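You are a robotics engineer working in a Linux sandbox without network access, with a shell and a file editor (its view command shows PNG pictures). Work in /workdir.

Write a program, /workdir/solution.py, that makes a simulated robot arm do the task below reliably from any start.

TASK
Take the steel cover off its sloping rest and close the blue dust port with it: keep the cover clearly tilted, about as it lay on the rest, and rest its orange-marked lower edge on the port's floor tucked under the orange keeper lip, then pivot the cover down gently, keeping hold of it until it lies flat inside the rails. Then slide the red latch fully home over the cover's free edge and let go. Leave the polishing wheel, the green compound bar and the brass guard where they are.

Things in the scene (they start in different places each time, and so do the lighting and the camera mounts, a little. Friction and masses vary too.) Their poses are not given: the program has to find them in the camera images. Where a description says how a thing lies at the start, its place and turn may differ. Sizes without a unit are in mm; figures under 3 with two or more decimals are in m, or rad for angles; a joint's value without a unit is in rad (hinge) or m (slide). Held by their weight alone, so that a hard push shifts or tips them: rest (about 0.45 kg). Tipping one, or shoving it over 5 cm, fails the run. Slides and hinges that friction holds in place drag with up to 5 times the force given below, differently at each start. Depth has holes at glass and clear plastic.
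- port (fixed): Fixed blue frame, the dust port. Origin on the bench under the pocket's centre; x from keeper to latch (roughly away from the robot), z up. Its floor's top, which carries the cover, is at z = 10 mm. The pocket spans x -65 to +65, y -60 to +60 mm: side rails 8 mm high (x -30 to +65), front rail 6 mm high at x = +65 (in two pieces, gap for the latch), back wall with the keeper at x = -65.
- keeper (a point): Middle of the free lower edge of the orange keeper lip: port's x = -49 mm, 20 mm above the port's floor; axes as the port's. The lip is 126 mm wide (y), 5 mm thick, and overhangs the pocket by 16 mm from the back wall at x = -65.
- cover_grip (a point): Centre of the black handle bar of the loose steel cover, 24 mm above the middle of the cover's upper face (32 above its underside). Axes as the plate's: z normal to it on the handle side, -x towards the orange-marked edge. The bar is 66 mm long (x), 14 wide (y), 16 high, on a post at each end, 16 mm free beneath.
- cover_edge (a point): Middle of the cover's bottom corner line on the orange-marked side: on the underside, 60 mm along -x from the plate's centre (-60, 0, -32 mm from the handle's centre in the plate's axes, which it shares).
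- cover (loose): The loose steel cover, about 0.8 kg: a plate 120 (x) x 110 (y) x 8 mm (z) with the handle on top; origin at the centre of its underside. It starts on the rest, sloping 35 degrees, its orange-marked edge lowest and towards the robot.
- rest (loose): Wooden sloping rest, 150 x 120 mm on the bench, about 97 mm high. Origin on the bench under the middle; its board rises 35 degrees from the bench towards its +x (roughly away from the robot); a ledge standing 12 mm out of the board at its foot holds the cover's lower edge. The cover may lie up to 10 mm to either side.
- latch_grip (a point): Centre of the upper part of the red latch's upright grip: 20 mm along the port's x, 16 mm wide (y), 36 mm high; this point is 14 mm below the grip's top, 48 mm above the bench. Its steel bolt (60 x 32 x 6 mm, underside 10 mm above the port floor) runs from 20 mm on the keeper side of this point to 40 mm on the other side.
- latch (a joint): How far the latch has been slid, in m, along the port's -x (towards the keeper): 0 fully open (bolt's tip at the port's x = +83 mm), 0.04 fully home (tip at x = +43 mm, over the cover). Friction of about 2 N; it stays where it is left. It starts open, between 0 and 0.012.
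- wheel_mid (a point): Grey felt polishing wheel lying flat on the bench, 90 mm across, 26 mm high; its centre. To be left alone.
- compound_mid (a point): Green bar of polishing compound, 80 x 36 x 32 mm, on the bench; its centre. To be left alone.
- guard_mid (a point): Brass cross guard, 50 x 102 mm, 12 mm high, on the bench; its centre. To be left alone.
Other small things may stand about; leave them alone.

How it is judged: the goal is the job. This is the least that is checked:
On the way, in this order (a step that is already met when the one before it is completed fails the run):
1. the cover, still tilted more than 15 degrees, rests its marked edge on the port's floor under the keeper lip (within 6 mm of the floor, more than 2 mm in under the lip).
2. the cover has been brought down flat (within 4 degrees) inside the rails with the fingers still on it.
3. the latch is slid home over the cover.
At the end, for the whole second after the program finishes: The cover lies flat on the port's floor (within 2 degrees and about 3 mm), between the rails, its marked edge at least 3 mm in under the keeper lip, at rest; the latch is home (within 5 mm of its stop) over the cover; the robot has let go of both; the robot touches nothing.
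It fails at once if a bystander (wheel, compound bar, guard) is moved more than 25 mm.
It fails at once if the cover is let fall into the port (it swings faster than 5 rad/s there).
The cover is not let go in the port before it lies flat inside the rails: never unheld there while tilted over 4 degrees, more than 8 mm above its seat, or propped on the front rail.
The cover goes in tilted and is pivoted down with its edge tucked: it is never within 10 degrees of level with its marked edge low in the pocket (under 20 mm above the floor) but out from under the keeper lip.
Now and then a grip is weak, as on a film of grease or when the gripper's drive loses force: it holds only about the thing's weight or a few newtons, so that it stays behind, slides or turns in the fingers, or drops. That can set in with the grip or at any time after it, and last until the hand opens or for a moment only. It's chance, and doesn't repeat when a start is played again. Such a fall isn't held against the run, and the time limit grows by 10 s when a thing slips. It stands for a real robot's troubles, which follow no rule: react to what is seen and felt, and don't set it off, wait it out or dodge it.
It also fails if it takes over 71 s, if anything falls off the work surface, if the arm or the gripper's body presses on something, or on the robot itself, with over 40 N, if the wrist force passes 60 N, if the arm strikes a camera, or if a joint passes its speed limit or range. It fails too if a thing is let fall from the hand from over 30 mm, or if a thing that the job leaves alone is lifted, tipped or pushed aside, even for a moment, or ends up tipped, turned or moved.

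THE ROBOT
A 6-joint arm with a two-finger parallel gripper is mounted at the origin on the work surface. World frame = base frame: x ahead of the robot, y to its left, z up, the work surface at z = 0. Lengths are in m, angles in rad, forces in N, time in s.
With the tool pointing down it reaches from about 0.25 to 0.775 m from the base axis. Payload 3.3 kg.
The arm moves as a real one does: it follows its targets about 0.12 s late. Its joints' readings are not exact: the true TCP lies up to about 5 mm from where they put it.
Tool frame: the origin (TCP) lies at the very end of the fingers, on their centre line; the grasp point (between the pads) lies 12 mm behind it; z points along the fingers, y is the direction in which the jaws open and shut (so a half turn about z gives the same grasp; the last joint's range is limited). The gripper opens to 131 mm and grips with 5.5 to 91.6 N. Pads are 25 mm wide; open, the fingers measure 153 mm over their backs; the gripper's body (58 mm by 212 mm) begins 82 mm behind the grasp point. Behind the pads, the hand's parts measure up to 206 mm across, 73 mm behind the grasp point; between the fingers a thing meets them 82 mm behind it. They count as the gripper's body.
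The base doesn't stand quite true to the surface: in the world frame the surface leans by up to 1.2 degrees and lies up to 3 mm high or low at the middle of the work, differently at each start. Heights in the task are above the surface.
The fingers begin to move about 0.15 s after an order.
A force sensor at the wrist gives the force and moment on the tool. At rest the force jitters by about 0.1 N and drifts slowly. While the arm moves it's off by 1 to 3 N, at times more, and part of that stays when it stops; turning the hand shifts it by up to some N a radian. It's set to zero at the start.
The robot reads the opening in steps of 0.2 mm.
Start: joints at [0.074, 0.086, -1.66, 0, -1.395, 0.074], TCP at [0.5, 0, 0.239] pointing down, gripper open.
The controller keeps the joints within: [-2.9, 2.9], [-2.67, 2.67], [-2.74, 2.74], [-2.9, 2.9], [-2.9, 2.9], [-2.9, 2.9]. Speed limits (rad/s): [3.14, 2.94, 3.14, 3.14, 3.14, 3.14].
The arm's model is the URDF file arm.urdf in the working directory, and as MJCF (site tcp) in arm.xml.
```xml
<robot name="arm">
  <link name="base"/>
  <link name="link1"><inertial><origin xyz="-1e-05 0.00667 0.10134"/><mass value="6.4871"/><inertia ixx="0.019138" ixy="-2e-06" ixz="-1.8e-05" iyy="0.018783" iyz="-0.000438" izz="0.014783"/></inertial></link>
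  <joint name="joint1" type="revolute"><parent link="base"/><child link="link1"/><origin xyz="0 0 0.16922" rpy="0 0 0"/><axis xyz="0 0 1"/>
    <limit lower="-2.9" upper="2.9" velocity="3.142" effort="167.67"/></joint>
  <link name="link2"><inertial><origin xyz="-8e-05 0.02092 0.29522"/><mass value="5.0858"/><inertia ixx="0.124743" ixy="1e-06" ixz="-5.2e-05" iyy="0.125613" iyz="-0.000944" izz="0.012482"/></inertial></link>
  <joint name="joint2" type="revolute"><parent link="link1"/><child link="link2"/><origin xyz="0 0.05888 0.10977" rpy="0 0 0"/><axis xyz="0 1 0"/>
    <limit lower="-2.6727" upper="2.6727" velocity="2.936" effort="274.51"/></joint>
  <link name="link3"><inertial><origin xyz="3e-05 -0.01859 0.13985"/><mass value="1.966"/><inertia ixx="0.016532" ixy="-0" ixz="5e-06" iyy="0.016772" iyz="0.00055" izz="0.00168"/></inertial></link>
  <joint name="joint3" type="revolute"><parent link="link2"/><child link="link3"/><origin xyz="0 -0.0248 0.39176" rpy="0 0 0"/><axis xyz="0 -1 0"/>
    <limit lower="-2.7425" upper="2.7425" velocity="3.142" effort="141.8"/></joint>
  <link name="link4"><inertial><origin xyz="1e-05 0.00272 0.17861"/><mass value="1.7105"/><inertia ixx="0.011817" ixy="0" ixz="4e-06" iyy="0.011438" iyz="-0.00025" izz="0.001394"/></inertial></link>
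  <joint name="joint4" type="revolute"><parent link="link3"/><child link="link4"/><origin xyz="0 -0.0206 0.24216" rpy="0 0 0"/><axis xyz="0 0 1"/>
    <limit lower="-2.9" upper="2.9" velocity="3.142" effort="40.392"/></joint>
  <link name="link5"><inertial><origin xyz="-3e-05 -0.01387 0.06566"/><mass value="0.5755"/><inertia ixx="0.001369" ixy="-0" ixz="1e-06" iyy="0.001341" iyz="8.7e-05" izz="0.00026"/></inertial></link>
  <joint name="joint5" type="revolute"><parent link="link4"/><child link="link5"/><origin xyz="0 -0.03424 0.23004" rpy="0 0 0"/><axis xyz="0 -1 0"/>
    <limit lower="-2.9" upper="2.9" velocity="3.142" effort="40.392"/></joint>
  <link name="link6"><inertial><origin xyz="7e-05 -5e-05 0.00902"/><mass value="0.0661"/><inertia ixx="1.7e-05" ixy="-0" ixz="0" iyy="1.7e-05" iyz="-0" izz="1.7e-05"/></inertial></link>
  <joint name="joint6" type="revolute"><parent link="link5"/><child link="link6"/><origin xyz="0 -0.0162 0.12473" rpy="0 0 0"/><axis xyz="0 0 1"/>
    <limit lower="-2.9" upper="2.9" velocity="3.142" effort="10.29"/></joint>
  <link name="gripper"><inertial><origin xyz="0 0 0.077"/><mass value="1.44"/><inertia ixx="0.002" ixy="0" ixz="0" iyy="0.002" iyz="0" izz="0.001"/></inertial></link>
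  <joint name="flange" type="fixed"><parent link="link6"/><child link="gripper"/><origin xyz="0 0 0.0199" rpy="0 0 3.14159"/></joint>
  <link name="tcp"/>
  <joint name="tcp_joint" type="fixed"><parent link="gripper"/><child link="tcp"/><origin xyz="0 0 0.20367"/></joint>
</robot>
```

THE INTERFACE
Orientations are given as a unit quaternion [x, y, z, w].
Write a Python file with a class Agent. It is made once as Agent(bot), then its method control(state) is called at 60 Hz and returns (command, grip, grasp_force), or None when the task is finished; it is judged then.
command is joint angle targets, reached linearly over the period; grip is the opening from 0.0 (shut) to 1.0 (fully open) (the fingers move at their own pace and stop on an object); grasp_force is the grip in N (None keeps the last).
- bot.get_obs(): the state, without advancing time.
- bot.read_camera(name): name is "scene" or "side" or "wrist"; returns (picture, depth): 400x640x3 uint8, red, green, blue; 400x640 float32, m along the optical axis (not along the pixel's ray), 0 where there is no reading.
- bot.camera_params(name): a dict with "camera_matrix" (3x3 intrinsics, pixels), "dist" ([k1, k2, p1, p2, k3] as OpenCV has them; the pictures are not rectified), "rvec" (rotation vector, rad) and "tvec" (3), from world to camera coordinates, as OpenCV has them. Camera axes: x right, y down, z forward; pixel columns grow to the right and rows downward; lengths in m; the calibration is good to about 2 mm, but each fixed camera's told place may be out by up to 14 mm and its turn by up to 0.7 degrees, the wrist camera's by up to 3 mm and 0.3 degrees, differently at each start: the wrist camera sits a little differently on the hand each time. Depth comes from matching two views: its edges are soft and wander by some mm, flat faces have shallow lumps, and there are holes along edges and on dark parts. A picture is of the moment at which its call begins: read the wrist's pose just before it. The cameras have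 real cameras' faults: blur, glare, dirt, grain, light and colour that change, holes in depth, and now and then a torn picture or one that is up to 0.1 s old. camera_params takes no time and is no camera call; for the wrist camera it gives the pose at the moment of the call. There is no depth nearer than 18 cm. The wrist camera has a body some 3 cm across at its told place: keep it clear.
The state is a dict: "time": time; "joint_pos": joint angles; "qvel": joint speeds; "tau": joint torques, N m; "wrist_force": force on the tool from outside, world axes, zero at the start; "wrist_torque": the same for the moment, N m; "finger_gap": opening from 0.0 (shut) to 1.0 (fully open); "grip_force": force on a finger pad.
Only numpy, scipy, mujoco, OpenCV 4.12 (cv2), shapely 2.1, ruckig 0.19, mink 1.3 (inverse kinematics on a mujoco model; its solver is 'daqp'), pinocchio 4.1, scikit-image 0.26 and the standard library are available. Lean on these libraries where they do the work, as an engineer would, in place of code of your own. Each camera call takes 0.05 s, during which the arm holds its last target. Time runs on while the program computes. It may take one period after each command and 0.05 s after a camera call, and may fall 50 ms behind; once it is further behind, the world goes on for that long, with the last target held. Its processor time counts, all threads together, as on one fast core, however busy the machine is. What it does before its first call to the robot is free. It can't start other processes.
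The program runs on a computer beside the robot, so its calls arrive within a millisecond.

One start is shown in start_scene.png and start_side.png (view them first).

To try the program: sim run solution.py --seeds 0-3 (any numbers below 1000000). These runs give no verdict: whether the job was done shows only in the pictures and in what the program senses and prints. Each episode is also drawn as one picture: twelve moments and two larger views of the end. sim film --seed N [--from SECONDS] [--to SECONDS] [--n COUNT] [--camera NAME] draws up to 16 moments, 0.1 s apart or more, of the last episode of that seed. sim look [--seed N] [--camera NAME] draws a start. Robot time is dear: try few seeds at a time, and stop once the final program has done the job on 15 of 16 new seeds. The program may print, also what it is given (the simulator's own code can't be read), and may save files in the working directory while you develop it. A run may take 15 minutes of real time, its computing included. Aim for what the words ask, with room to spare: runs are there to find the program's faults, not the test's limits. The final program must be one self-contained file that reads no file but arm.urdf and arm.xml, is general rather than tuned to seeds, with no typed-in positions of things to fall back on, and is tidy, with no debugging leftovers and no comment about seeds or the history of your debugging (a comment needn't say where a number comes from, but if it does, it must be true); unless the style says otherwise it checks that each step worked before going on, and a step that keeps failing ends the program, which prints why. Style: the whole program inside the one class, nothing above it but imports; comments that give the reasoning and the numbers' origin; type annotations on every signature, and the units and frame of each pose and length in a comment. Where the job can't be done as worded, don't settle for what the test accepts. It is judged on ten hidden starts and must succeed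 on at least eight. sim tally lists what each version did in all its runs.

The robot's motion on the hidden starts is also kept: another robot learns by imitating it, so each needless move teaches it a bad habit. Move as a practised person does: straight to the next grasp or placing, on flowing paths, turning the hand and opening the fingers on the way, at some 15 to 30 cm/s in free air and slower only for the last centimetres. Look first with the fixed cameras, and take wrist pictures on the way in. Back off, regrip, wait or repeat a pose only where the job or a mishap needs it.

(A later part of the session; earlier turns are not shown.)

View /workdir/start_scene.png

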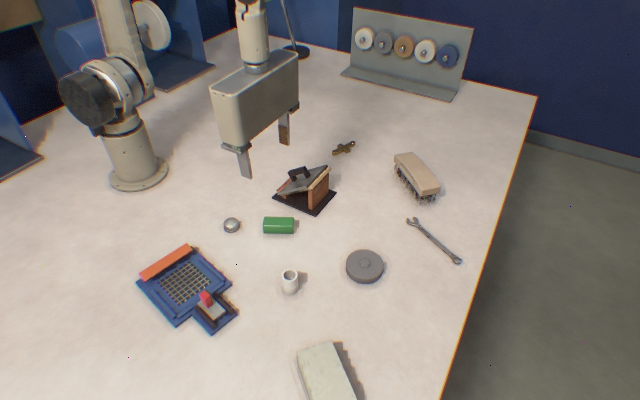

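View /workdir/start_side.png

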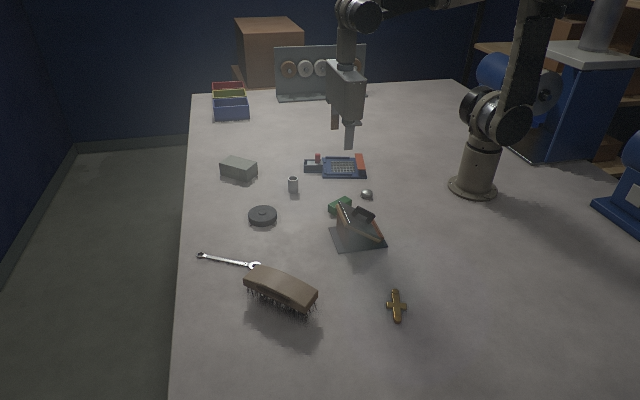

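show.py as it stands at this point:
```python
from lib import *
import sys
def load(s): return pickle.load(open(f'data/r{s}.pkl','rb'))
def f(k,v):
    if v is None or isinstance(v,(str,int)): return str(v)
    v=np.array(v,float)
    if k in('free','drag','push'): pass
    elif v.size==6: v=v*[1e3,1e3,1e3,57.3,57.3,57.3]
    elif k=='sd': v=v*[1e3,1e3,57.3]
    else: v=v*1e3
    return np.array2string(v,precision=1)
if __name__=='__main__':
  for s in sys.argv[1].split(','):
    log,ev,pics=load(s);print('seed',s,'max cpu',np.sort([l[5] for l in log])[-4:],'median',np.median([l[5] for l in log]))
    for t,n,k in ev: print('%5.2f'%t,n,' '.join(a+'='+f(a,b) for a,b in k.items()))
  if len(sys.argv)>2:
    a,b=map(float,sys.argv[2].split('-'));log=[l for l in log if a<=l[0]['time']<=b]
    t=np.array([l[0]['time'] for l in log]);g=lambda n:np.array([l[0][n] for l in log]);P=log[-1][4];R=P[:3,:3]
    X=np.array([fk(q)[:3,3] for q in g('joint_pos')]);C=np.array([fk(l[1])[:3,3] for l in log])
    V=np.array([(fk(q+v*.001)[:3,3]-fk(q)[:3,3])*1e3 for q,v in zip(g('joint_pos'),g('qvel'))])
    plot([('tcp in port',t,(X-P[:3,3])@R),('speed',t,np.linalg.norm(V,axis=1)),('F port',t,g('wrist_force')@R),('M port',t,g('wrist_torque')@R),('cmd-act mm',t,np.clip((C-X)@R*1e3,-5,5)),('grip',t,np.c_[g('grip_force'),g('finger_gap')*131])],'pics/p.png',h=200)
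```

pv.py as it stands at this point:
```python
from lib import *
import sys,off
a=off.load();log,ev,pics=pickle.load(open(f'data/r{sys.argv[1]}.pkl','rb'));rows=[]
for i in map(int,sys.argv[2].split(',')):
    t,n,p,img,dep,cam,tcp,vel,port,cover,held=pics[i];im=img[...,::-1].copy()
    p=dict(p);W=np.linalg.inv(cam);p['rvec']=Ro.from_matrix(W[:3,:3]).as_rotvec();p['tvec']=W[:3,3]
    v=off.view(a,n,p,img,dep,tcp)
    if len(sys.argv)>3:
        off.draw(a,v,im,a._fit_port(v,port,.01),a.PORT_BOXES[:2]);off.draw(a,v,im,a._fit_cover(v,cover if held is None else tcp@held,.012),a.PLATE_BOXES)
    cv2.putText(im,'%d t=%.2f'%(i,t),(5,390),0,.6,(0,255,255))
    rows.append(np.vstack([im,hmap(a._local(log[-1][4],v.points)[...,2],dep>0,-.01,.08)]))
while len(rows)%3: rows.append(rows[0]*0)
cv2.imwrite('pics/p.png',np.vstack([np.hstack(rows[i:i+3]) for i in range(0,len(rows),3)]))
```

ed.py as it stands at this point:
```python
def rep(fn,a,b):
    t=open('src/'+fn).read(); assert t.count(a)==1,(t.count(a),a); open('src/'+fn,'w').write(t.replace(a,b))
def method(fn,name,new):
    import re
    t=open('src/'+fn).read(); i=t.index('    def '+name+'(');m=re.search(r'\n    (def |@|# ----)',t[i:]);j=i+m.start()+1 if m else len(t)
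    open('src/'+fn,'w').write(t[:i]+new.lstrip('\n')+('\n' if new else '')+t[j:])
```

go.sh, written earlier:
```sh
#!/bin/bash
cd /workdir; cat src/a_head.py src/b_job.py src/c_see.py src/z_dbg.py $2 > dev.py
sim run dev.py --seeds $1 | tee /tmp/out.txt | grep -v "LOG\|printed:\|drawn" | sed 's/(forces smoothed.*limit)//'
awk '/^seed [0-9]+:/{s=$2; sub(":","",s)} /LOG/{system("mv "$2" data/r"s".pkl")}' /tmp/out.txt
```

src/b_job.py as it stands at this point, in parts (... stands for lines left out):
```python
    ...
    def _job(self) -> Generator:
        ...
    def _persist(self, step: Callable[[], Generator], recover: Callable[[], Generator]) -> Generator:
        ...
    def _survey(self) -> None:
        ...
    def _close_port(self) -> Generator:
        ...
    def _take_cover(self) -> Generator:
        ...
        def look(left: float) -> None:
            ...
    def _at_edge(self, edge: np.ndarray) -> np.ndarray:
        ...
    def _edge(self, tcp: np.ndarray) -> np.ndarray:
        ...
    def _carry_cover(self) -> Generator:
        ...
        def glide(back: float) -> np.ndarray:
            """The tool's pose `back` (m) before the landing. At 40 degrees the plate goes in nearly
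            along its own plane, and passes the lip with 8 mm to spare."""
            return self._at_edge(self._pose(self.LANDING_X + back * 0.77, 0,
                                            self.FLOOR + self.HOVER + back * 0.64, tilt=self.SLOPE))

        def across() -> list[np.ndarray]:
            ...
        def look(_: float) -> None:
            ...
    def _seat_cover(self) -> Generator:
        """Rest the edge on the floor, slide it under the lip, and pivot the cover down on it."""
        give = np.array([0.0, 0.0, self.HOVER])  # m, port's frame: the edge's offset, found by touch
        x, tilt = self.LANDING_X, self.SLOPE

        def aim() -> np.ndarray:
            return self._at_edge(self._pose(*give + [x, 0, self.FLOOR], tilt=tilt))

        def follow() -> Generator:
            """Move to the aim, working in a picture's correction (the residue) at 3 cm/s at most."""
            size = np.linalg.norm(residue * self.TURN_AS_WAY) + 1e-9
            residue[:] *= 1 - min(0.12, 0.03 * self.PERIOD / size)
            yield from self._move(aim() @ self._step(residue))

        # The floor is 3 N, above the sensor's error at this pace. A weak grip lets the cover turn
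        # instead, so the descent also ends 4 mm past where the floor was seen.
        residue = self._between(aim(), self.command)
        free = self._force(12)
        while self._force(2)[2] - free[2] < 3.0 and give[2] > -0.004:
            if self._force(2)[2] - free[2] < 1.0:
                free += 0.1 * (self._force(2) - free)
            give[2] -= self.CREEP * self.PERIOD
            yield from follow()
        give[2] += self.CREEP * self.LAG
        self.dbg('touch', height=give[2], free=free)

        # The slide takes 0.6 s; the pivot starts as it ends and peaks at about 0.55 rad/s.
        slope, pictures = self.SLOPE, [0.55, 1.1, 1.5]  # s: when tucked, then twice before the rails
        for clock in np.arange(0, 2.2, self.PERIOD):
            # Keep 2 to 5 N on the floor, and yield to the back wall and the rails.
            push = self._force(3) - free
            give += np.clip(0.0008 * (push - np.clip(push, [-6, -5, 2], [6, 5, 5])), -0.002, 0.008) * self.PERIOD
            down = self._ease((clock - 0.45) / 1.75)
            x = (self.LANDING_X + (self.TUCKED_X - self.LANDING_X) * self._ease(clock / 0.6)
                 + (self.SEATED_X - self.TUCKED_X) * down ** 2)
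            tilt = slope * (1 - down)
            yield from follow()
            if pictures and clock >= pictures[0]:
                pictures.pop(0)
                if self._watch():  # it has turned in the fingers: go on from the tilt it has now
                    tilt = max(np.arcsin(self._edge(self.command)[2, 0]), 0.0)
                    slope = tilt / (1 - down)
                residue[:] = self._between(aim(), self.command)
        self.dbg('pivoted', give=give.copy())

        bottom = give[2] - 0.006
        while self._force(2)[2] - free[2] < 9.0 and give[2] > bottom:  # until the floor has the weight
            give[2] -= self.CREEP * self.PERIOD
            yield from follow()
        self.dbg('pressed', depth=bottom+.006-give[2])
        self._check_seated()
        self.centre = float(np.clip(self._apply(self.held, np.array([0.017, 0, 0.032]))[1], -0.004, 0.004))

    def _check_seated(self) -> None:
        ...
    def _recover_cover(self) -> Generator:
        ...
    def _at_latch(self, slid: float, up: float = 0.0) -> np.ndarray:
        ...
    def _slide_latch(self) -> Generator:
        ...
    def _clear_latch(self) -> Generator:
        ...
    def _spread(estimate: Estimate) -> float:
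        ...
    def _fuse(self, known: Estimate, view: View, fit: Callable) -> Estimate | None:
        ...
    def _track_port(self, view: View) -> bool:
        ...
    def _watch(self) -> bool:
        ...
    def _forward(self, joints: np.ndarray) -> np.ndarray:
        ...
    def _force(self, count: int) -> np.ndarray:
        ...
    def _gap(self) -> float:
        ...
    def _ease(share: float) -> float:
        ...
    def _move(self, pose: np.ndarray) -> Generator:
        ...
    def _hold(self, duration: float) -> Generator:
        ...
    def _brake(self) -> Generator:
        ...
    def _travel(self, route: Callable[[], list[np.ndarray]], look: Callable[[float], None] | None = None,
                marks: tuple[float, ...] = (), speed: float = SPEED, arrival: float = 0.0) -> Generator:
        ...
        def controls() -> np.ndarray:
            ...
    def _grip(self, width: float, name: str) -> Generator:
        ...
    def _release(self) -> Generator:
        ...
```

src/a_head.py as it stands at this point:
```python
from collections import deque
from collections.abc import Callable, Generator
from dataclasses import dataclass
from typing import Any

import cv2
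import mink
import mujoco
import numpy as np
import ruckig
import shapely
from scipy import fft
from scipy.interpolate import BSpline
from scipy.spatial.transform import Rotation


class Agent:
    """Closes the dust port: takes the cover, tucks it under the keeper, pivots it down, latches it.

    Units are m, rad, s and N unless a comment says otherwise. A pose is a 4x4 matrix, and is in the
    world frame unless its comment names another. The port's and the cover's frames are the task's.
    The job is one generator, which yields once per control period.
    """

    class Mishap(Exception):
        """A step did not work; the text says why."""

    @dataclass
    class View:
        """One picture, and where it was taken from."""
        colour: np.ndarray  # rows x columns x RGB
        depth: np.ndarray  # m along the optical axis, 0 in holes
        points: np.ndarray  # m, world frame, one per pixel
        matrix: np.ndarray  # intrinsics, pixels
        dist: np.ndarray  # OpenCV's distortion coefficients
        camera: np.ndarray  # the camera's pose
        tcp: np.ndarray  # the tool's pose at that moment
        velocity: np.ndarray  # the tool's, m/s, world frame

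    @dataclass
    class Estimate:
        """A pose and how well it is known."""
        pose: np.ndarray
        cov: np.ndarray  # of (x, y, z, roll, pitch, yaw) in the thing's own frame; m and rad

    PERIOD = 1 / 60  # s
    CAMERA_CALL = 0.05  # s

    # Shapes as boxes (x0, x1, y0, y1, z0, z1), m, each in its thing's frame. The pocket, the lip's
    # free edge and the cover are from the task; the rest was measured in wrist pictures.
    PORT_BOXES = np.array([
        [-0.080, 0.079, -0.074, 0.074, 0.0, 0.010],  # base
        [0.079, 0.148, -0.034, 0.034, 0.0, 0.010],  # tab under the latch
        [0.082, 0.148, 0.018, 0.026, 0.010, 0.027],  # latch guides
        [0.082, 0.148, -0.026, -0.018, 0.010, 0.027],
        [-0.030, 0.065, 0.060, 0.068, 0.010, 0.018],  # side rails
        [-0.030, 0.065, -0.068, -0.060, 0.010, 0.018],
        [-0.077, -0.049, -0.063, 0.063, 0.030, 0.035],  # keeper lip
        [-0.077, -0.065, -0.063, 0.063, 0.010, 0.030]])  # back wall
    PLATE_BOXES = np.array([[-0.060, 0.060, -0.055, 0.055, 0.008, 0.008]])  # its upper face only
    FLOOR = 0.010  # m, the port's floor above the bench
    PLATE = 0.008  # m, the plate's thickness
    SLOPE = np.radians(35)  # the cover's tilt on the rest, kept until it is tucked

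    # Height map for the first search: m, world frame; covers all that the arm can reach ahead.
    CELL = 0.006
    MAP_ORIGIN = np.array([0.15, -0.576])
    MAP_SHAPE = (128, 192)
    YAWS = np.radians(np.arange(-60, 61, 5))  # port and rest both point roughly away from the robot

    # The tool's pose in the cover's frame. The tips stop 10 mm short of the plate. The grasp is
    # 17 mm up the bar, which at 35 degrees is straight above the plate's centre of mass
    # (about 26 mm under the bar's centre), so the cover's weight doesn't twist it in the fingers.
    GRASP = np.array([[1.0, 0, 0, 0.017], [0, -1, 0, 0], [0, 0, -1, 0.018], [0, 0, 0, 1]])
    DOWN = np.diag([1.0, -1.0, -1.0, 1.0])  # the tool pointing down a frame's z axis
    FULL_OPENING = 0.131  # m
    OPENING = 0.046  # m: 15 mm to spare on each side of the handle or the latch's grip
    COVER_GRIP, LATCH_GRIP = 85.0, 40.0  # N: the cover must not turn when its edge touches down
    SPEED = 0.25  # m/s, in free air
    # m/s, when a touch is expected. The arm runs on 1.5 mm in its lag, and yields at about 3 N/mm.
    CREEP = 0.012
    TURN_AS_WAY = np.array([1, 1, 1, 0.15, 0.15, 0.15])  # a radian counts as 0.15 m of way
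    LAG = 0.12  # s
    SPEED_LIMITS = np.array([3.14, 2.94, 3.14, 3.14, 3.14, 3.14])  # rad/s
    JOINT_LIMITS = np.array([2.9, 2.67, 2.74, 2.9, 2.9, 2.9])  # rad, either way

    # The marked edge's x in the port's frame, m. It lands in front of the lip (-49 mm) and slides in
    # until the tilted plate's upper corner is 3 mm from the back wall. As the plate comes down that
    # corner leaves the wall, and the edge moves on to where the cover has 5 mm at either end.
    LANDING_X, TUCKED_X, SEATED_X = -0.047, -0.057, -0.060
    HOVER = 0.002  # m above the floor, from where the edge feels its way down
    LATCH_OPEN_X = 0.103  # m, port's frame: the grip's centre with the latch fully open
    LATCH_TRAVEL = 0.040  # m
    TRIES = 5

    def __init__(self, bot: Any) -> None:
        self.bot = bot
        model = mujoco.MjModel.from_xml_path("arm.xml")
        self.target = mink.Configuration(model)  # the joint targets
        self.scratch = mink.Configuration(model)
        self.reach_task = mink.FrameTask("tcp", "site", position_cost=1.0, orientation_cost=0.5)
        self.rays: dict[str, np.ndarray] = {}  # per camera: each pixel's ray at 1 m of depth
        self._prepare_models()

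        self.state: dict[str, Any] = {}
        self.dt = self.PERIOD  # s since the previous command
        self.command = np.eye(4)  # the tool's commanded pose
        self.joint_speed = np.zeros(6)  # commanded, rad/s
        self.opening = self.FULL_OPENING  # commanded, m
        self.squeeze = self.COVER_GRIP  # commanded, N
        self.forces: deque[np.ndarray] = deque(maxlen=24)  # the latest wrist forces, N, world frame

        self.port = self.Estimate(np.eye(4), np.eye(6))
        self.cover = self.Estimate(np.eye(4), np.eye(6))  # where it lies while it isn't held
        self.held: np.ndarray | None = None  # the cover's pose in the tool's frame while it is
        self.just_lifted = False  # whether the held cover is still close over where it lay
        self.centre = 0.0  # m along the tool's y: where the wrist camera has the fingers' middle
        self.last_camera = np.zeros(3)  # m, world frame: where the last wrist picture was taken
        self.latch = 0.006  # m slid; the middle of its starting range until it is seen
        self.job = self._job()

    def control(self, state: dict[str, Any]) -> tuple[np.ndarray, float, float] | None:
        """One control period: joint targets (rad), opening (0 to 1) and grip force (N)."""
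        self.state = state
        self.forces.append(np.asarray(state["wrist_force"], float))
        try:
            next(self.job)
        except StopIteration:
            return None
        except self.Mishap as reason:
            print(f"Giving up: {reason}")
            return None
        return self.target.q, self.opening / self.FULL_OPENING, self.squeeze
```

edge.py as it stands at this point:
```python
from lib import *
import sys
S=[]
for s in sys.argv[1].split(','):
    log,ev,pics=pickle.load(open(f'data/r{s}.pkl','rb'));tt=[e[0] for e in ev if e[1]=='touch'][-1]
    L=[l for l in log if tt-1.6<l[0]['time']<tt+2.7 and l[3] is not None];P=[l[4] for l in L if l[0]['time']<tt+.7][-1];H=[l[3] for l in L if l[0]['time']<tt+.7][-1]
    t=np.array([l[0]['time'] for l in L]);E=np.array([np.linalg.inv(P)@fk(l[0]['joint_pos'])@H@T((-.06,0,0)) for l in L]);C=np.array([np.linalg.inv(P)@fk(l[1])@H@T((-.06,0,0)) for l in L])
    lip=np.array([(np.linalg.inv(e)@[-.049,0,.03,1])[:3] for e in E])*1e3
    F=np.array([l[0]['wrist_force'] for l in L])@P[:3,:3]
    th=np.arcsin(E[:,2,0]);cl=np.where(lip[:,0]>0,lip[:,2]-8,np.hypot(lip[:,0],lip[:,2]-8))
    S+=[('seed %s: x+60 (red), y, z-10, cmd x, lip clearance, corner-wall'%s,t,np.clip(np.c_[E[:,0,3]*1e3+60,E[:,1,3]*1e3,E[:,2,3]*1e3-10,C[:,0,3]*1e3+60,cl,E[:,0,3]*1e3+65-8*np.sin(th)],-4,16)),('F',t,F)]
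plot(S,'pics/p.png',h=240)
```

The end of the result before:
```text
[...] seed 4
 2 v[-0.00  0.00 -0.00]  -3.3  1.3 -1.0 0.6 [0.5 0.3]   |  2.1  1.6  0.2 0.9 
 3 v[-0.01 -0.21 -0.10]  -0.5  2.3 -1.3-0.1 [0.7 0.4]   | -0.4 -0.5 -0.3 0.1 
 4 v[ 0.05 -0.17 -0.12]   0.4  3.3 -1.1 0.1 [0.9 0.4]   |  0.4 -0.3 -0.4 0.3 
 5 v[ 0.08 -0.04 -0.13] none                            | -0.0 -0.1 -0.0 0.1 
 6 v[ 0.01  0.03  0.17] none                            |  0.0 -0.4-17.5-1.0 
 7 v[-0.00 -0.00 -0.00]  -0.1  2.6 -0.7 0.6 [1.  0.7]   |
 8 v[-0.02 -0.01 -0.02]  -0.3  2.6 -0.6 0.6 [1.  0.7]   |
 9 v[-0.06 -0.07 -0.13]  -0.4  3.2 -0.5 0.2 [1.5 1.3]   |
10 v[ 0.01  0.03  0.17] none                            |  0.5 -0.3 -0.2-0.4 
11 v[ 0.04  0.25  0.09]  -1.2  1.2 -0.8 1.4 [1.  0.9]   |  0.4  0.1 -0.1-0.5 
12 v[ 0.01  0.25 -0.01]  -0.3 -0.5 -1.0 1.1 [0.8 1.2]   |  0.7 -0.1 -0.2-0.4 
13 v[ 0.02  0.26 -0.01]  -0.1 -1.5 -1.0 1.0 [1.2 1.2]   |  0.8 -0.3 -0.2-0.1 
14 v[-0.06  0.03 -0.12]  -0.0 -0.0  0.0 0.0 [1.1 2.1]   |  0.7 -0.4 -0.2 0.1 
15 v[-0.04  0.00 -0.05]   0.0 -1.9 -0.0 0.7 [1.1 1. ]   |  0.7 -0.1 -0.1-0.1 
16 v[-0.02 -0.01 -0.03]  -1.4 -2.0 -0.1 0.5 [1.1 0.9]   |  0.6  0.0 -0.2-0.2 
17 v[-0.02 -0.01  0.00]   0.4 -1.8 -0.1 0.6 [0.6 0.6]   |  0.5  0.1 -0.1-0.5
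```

```bash
cd /workdir; cat > brief.py <<'E'
from show import *
import sys
for s in sys.argv[1].split(','):
    log,ev,pics=load(s);print('seed',s,' | '.join(n+' '+' '.join(f(a,b) for a,b in k.items() if a!='free') for t,n,k in ev if n not in('fuse','held')))
    print('     fits none:',[k['pic'] for t,n,k in ev if n=='fuse' and k['d'] is None],'held',len([1 for e in ev if e[1]=='held']),'last',f('s',[k['slip'] for t,n,k in ev if n=='held'][-1]),'q5max %.2f q3min %.2f'%(max(l[1][4] for l in log),min(l[1][2] for l in log)))
E
./go.sh 7-10; python brief.py 7,8,9,10; python edge.py 7,8,9
```

View /workdir/pics/p.png

```text
seed 7: ran (14.76 s, 0.14 s of it while the program computed)
  peaks : {'wrist_N': 16.31, 'joint_speed': 0.5}
    The port is closed and latched.
seed 8: ran (15.18 s, 0.1 s of it while the program computed)
  peaks : {'wrist_N': 22.14, 'joint_speed': 0.35}
    The port is closed and latched.
seed 9: ran (14.0 s, 0.05 s of it while the program computed)
  peaks : {'wrist_N': 15.06, 'joint_speed': 0.35}
    The port is closed and latched.
seed 10: ran (14.42 s, 0.05 s of it while the program computed)
  peaks : {'wrist_N': 21.59, 'joint_speed': 0.52}
    The port is closed and latched.
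4 run
seed 7 touch -1.2 | pivoted [0.  0.  0.3] | pressed 0.4 | seated [ 0.   0.  10.  -0.  -0.1  0. ] | latched 44.4 -1.6 4.1 [ 0.  -1.1 -0.7] | latch seen 39.5
     fits none: [6] held 10 last [ 1.   0.4  0.7 -0.1 -0.   0.2] q5max -0.44 q3min -2.35
seed 8 touch -2. | pivoted [0.  0.  1.3] | pressed 1.4 | seated [-0.  -0.  10.   0.   0.1  0. ] | latched 46.9 -1.1 11. [ 0.   1.6 -1.5] | latch seen 38.6
     fits none: [6, 10] held 10 last [ 1.   0.7  0.5  0.   0.  -0.4] q5max -0.32 q3min -2.56
seed 9 touch -1.8 | pivoted [0.  0.  0.9] | pressed 1.4 | seated [-0.   0.  10.1  0.   0.1 -0. ] | latched 43.8 -1.1 2.7 [ 0.  -1.1 -0.3] | latch seen 40.5
     fits none: [] held 10 last [-1.3 -1.3  1.1  0.   0.2 -0.1] q5max -0.29 q3min -2.47
seed 10 touch -1.2 | pivoted [0.  0.  0.7] | pressed 0.6 | seated [ 0.   0.  10.   0.1  0.1 -0. ] | latched 46.6 -0.9 9.6 [ 0.   1.5 -1.3] | latch seen 38.6
     fits none: [6, 7, 9, 10] held 10 last [-0.1  1.6  0.8  0.1  0.2  0.5] q5max -0.46 q3min -2.48
```

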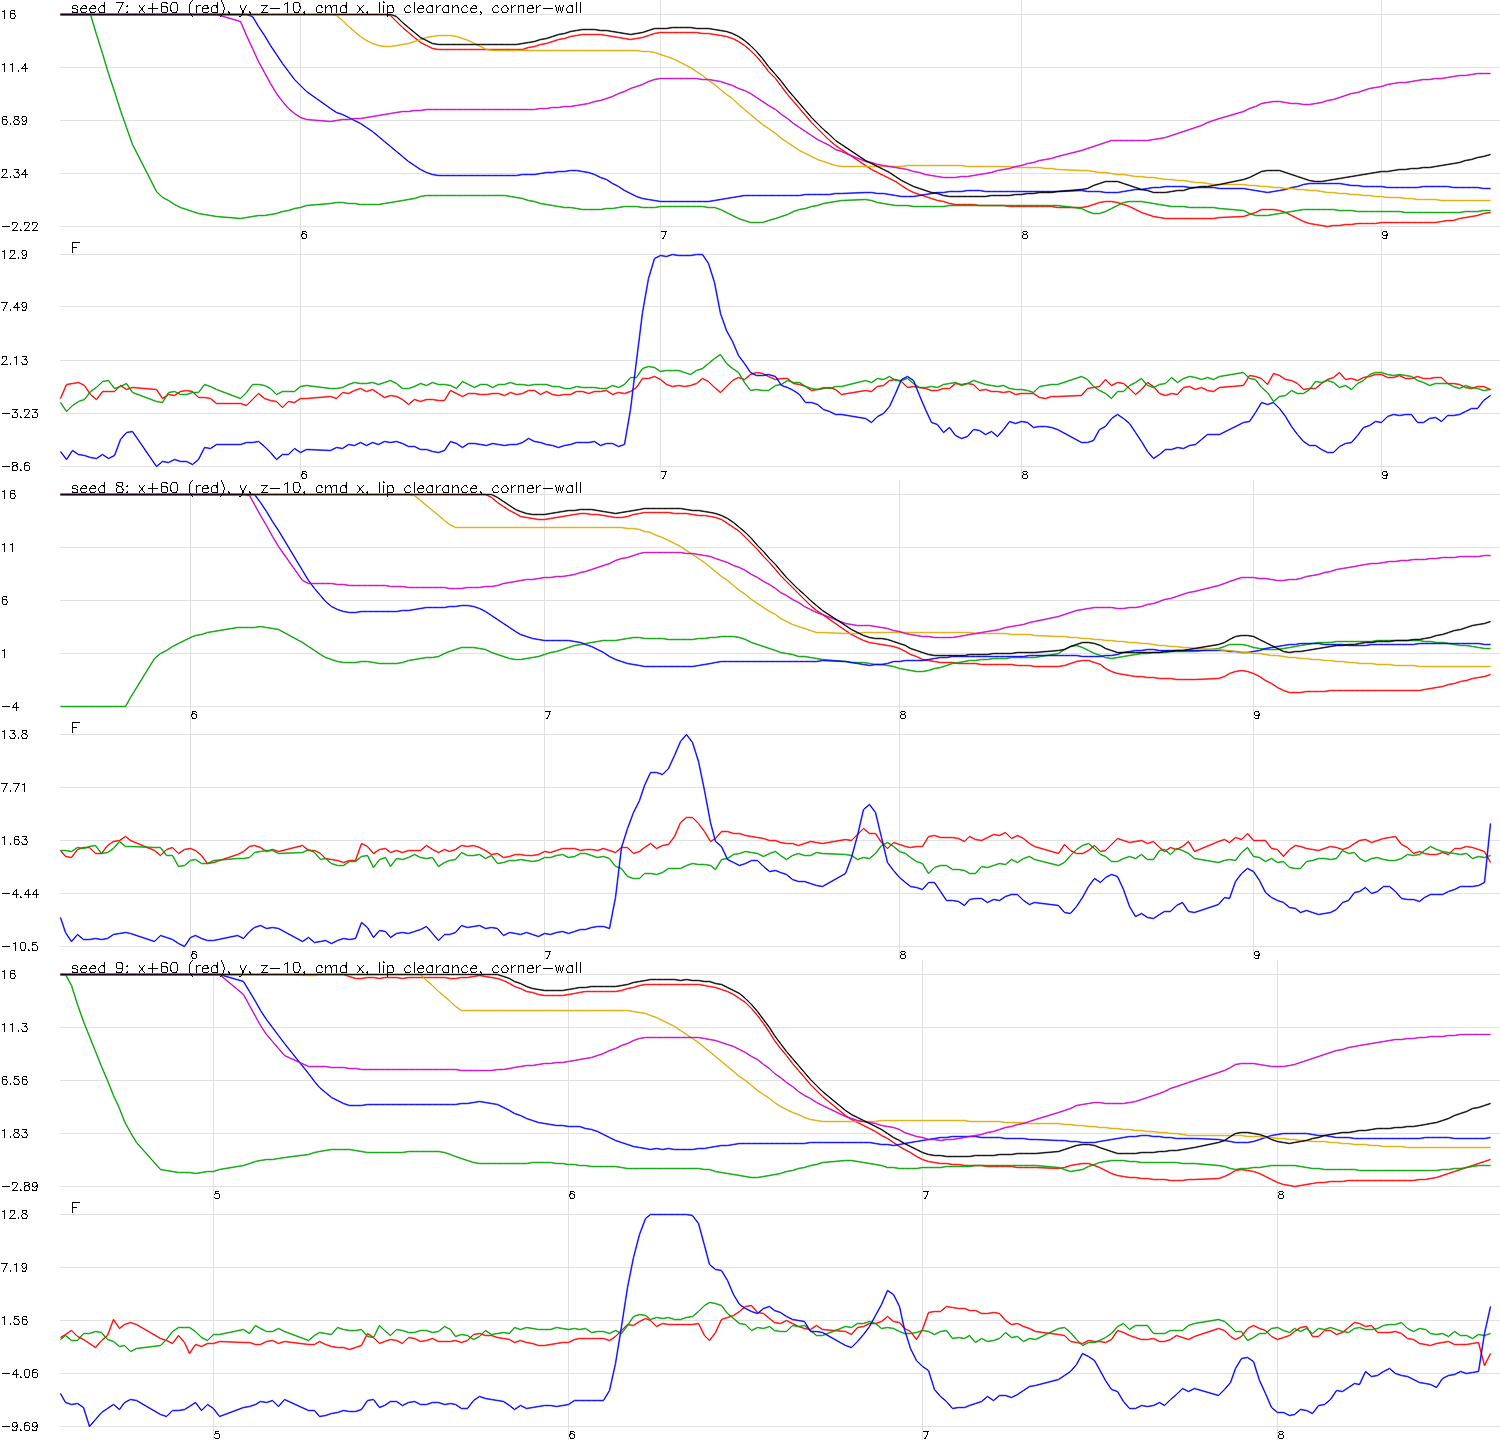

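```bash
cd /workdir; ls -t pics | head -5; python pv.py 10 7,8,9,10,11,12 d; cp $(ls -t pics/film*_10.png | head -1) pics/q.png; python show.py 10 | grep port
```

View /workdir/pics/p.png

View /workdir/pics/q.png

```text
p.png
film_25_10.png
film_25_9.png
film_25_8.png
film_25_7.png
 0.00 fuse fit=_fit_port d=[-4.4 -5.5  0.   0.   0.  -2.1] sd=[0.5 0.3 0.3] pic=2
 3.43 fuse fit=_fit_port d=None sd=None pic=6
 4.07 fuse fit=_fit_port d=None sd=None pic=7
 4.38 fuse fit=_fit_port d=[ 2.7 -3.6 -1.  -0.1 -0.1  1.3] sd=[1.3 5.3 2.3] pic=8
 4.67 fuse fit=_fit_port d=None sd=None pic=9
 5.38 fuse fit=_fit_port d=None sd=None pic=10
 5.62 fuse fit=_fit_port d=[ 1.1 -2.7 -0.3 -0.1  0.   0.1] sd=[1.1 1.  0.6] pic=11
 5.80 fuse fit=_fit_port d=[ 0.1 -0.1 -0.  -0.1  0.  -0.1] sd=[1.1 0.9 0.5] pic=12
 7.25 fuse fit=_fit_port d=[ 0.2  0.1 -0.1 -0.   0.  -0.1] sd=[0.6 0.6 0.4] pic=13
 7.85 fuse fit=_fit_port d=[-0.3  0.3  0.2  0.  -0.  -0.1] sd=[0.6 0.6 0.3] pic=14
 8.30 fuse fit=_fit_port d=[-0.1  0.5  0.7  0.1 -0.  -0. ] sd=[0.6 0.5 0.3] pic=15
 9.08 fuse fit=_fit_port d=[-0.5  0.6  1.2  0.1 -0.  -0.2] sd=[0.6 0.5 0.4] pic=16
13.07 fuse fit=_fit_port d=[-0.4  0.4  0.3  0.1 -0.   0.1] sd=[0.8 0.6 0.4] pic=17
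```

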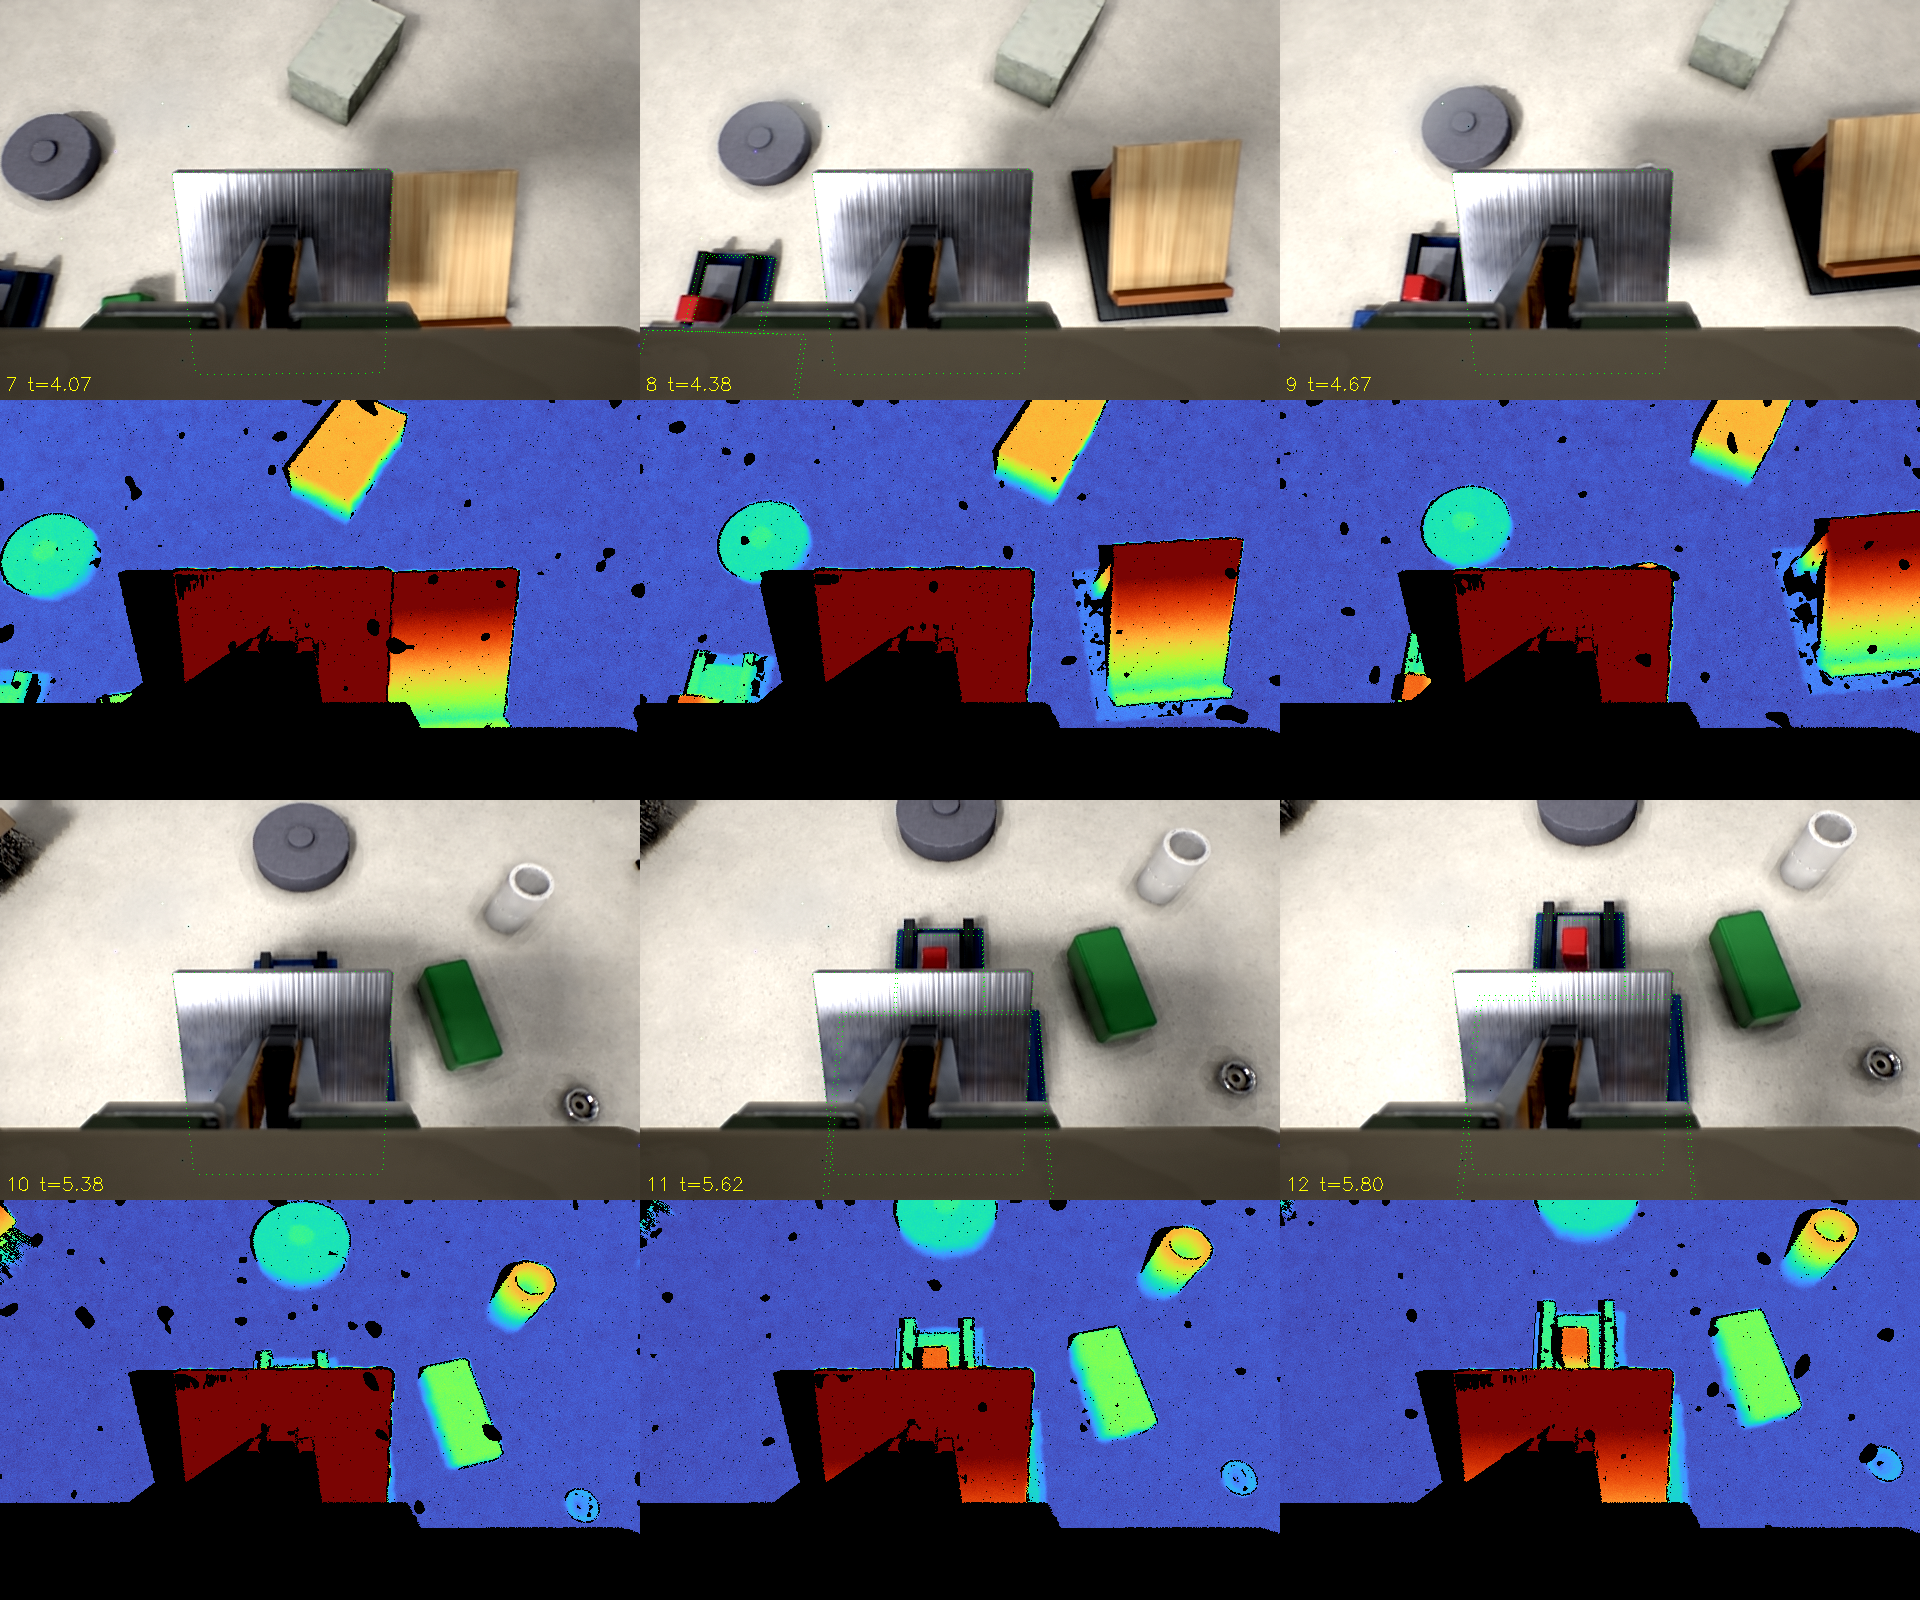

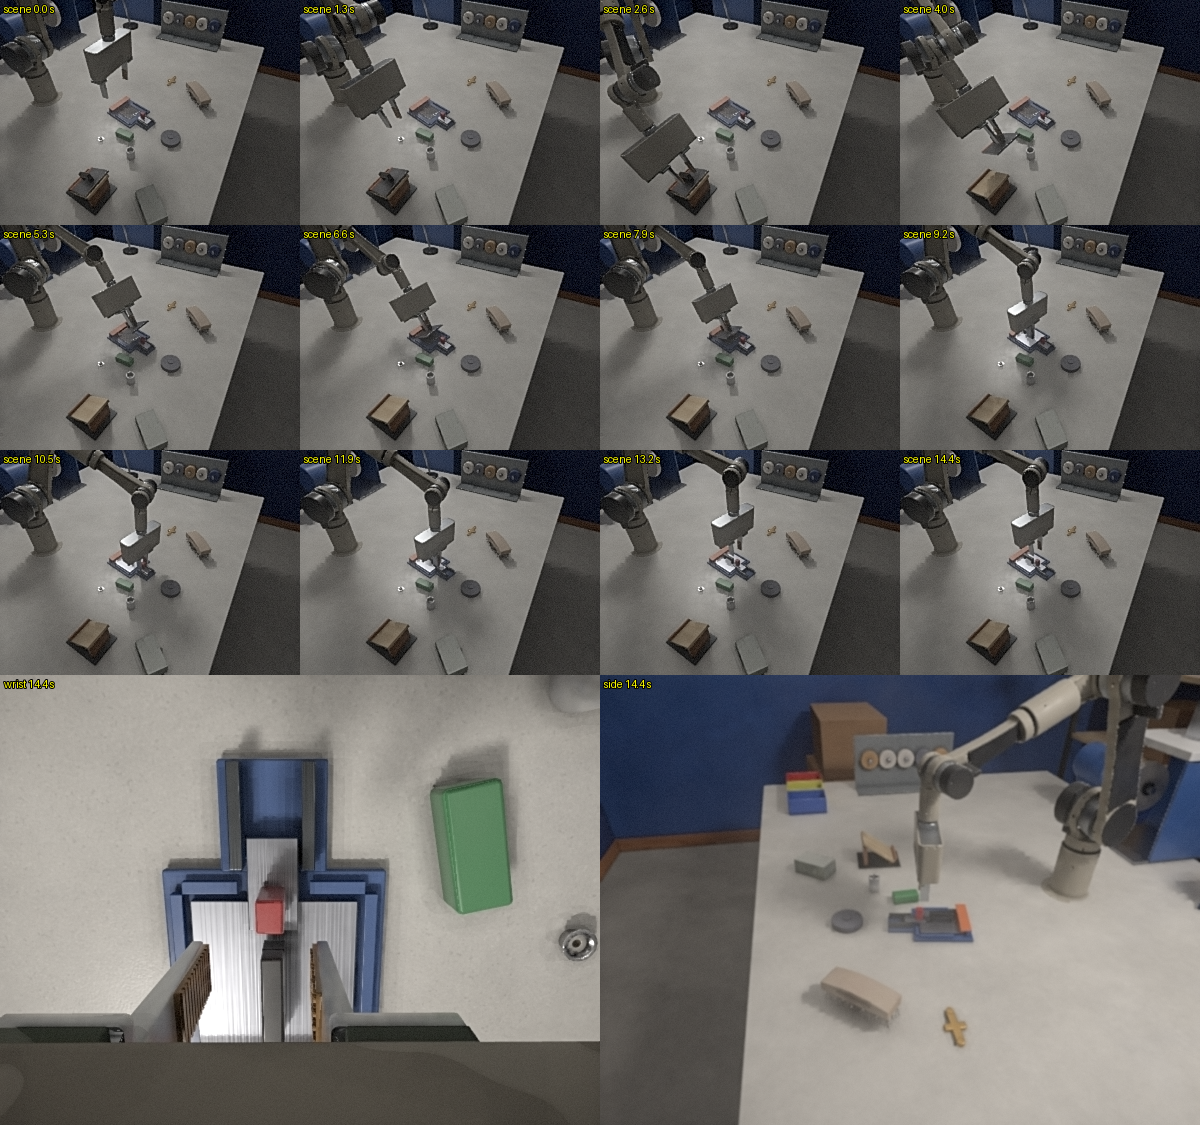

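```bash
cd /workdir; cat > e5.py <<'E'
from ed import *
rep('b_job.py','''            give[2] -= self.CREEP * self.PERIOD
            yield from follow()
        give[2] += self.CREEP * self.LAG
        self.dbg('touch', height=give[2], free=free)
''','''            x -= self.CREEP * self.PERIOD * self.GLIDE[0]
            give[2] -= self.CREEP * self.PERIOD * self.GLIDE[1]
            yield from follow()
        give[2] += self.CREEP * self.LAG * self.GLIDE[1]
        landed = x
        self.dbg('touch', height=give[2], x=x, free=free)
''')
rep('b_job.py','''            x = (self.LANDING_X + (self.TUCKED_X - self.LANDING_X) * self._ease(clock / 0.6)
''','''            x = (landed + (self.TUCKED_X - landed) * (1 - max(1 - clock / 0.7, 0) ** 2)
''')
rep('b_job.py','# The slide takes 0.6 s; the pivot starts as it ends','# The slide takes 0.7 s; the pivot starts as it fades')
rep('b_job.py','''        # The floor is 3 N, above the sensor's error at this pace. A weak grip lets the cover turn
        # instead, so the descent also ends 4 mm past where the floor was seen.''','''        # The glide goes on (a change of direction would make the joints stick and then lunge) until
        # the floor gives 3 N, which is above the sensor's error at this pace. A weak grip lets the
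        # cover turn instead, so it also ends 4 mm past where the floor was seen.''')
rep('b_job.py','''            """The tool's pose `back` (m) before the landing. At 40 degrees the plate goes in nearly
            along its own plane, and passes the lip with 8 mm to spare."""
            return self._at_edge(self._pose(self.LANDING_X + back * 0.77, 0,
                                            self.FLOOR + self.HOVER + back * 0.64, tilt=self.SLOPE))
''','''            """The tool's pose `back` (m) before the end of the glide."""
            forth, up = back * self.GLIDE
            return self._at_edge(self._pose(self.LANDING_X + forth, 0, self.FLOOR + self.HOVER + up, tilt=self.SLOPE))
''')
rep('a_head.py','''    HOVER = 0.002''','''    # The way in, as port's (x, z) per m: at 40 degrees, nearly along the plate's own plane, the
    # plate passes the lip with some 7 mm to spare.
    GLIDE = np.array([np.cos(np.radians(40)), np.sin(np.radians(40))])
    HOVER = 0.002''')
rep('a_head.py','It lands in front of the lip (-49 mm) and slides in','It comes down in front of the lip (-49 mm) and slides in')
E
python e5.py
cat > mkf.py <<'E'
import pickle,sys
tab={}
for it in sys.argv[1:]:
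    s,k=it.split(':');tab[tuple(pickle.load(open(f'data/r{s}.pkl','rb'))[0][0][4][:2,3].round(3).tolist())]=k
open('src/fault.py','w').write('''
_Dbg=Agent
class Agent(_Dbg):
    TAB=%r
    t0=None;over=False
    def control(s,st):
        r=super().control(st)
        if r is None: return r
        k=s.TAB[min(s.TAB,key=lambda p:np.linalg.norm(s.port.pose[:2,3]-p))];mode,when=k.split('-')
        if s.t0 is None and s.held is not None:
            e=s._edge(s.command);d=np.linalg.norm((s.cover.pose@s.GRASP-s.command)[:3,3]);tilt=np.degrees(np.arcsin(e[2,0]))
            if dict(start=True,lift=d>.03,early=d>.09,mid=d>.2,late=abs(e[1,3])<.09,over=abs(e[1,3])<.01 and e[2,3]<.05,lip=abs(e[1,3])<.01 and e[2,3]<.018,tuck=abs(e[1,3])<.01 and e[0,3]<-.055,pivot=tilt<22,latch=False)[when]: s.t0=st['time'];print('fault',k,round(s.t0,2))
        if s.t0 is None and when=='latch' and s.squeeze==s.LATCH_GRIP and s.opening==0 and st['grip_force']>20: s.t0=st['time']+.25;print('fault',k)
        if s.t0 is not None and st['time']>=s.t0 and not s.over:
            if s.opening>0: s.over=True
            elif mode=='drop':
                if st['time']<s.t0+(.3 if when!='latch' else .5): return r[0],.018/.131,r[2]
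            elif mode=='blip':
                if st['time']<s.t0+.06: return r[0],.0146/.131,r[2]
            elif mode=='weak': return r[0],r[1],5.5
        return r
'''%tab)
E
python mkf.py 7:drop-mid 8:drop-pivot 9:weak-lift 10:drop-lip; ./go.sh 7-10 src/fault.py; python brief.py 7,8,9,10
```

```text
seed 7: ran (19.95 s, 0.23 s of it while the program computed)
  peaks : {'wrist_N': 16.71, 'joint_speed': 0.5}
    fault drop-mid 3.97
    4.5 s: the cover slipped out of the fingers
    The port is closed and latched.
seed 8: ran (17.22 s, 0.24 s of it while the program computed)
  peaks : {'wrist_N': 37.02, 'joint_speed': 0.6}
    fault drop-pivot 8.5
    9.2 s: the hand ran into something
    12.0 s: the move would take a joint to the end of its range
    13.3 s: the move would take a joint to the end of its range
    14.5 s: the move would take a joint to the end of its range
    15.7 s: the move would take a joint to the end of its range
    Giving up: the same step failed 5 times
seed 9: ran (16.67 s, 0.11 s of it while the program computed)
  peaks : {'wrist_N': 14.3, 'joint_speed': 0.35}
    fault weak-lift 3.17
    3.2 s: the grip on the cover has gone weak
    The port is closed and latched.
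seed 10: stopped at 8.62 s: the force at the wrist passed 60 N (8.62 s, 0.12 s of it while the program computed)
  peaks : {'wrist_N': 63.72, 'joint_speed': 0.6}
    fault drop-lip 5.77
    6.3 s: the cover slipped out of the fingers
    8.6 s: the hand ran into something
4 run
seed 7 found [-49.1 241.2   0.6   0.1  -0.1   9.8] 9 | touch 0.2 -50.2 | pivoted [0.  0.  0.1] | pressed 0.4 | seated [ 0.   0.  10.  -0.1 -0.1  0. ] | latched 44.4 -1.5 4.5 [ 0.  -1.  -0.7] | latch seen 39.7
     fits none: [6] held 12 last [ 0.1  0.3  0.5 -0.2 -0.1  0.2] q5max -0.44 q3min -2.41
seed 8 touch -0.4 -51.
     fits none: [6, 10] held 25 last [ -6.6   0.7 -11.5  -0.3  11.7  -0.6] q5max -0.32 q3min -2.72
seed 9 found [-35.9 291.6  61.8   3.1 -34.8  10.1] 7 | touch 0.6 -49.8 | pivoted [0.  0.  0.1] | pressed 0.6 | seated [-0.   0.  10.2  0.1  0.1 -0. ] | latched 43.6 -1.1 2.3 [ 0.  -0.5 -0.6] | latch seen 40.7
     fits none: [] held 11 last [-0.9 -1.6  0.6 -0.1  0.2  0.1] q5max -0.29 q3min -2.47
seed 10 touch -1.2 | pivoted [0.  0.  0.7] | pressed 0.6 | seated [ 0.   0.  10.   0.1  0.1 -0. ] | latched 46.6 -0.9 9.6 [ 0.   1.5 -1.3] | latch seen 38.6
     fits none: [6, 7, 9, 10] held 10 last [-0.1  1.6  0.8  0.1  0.2  0.5] q5max -0.46 q3min -2.48
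```

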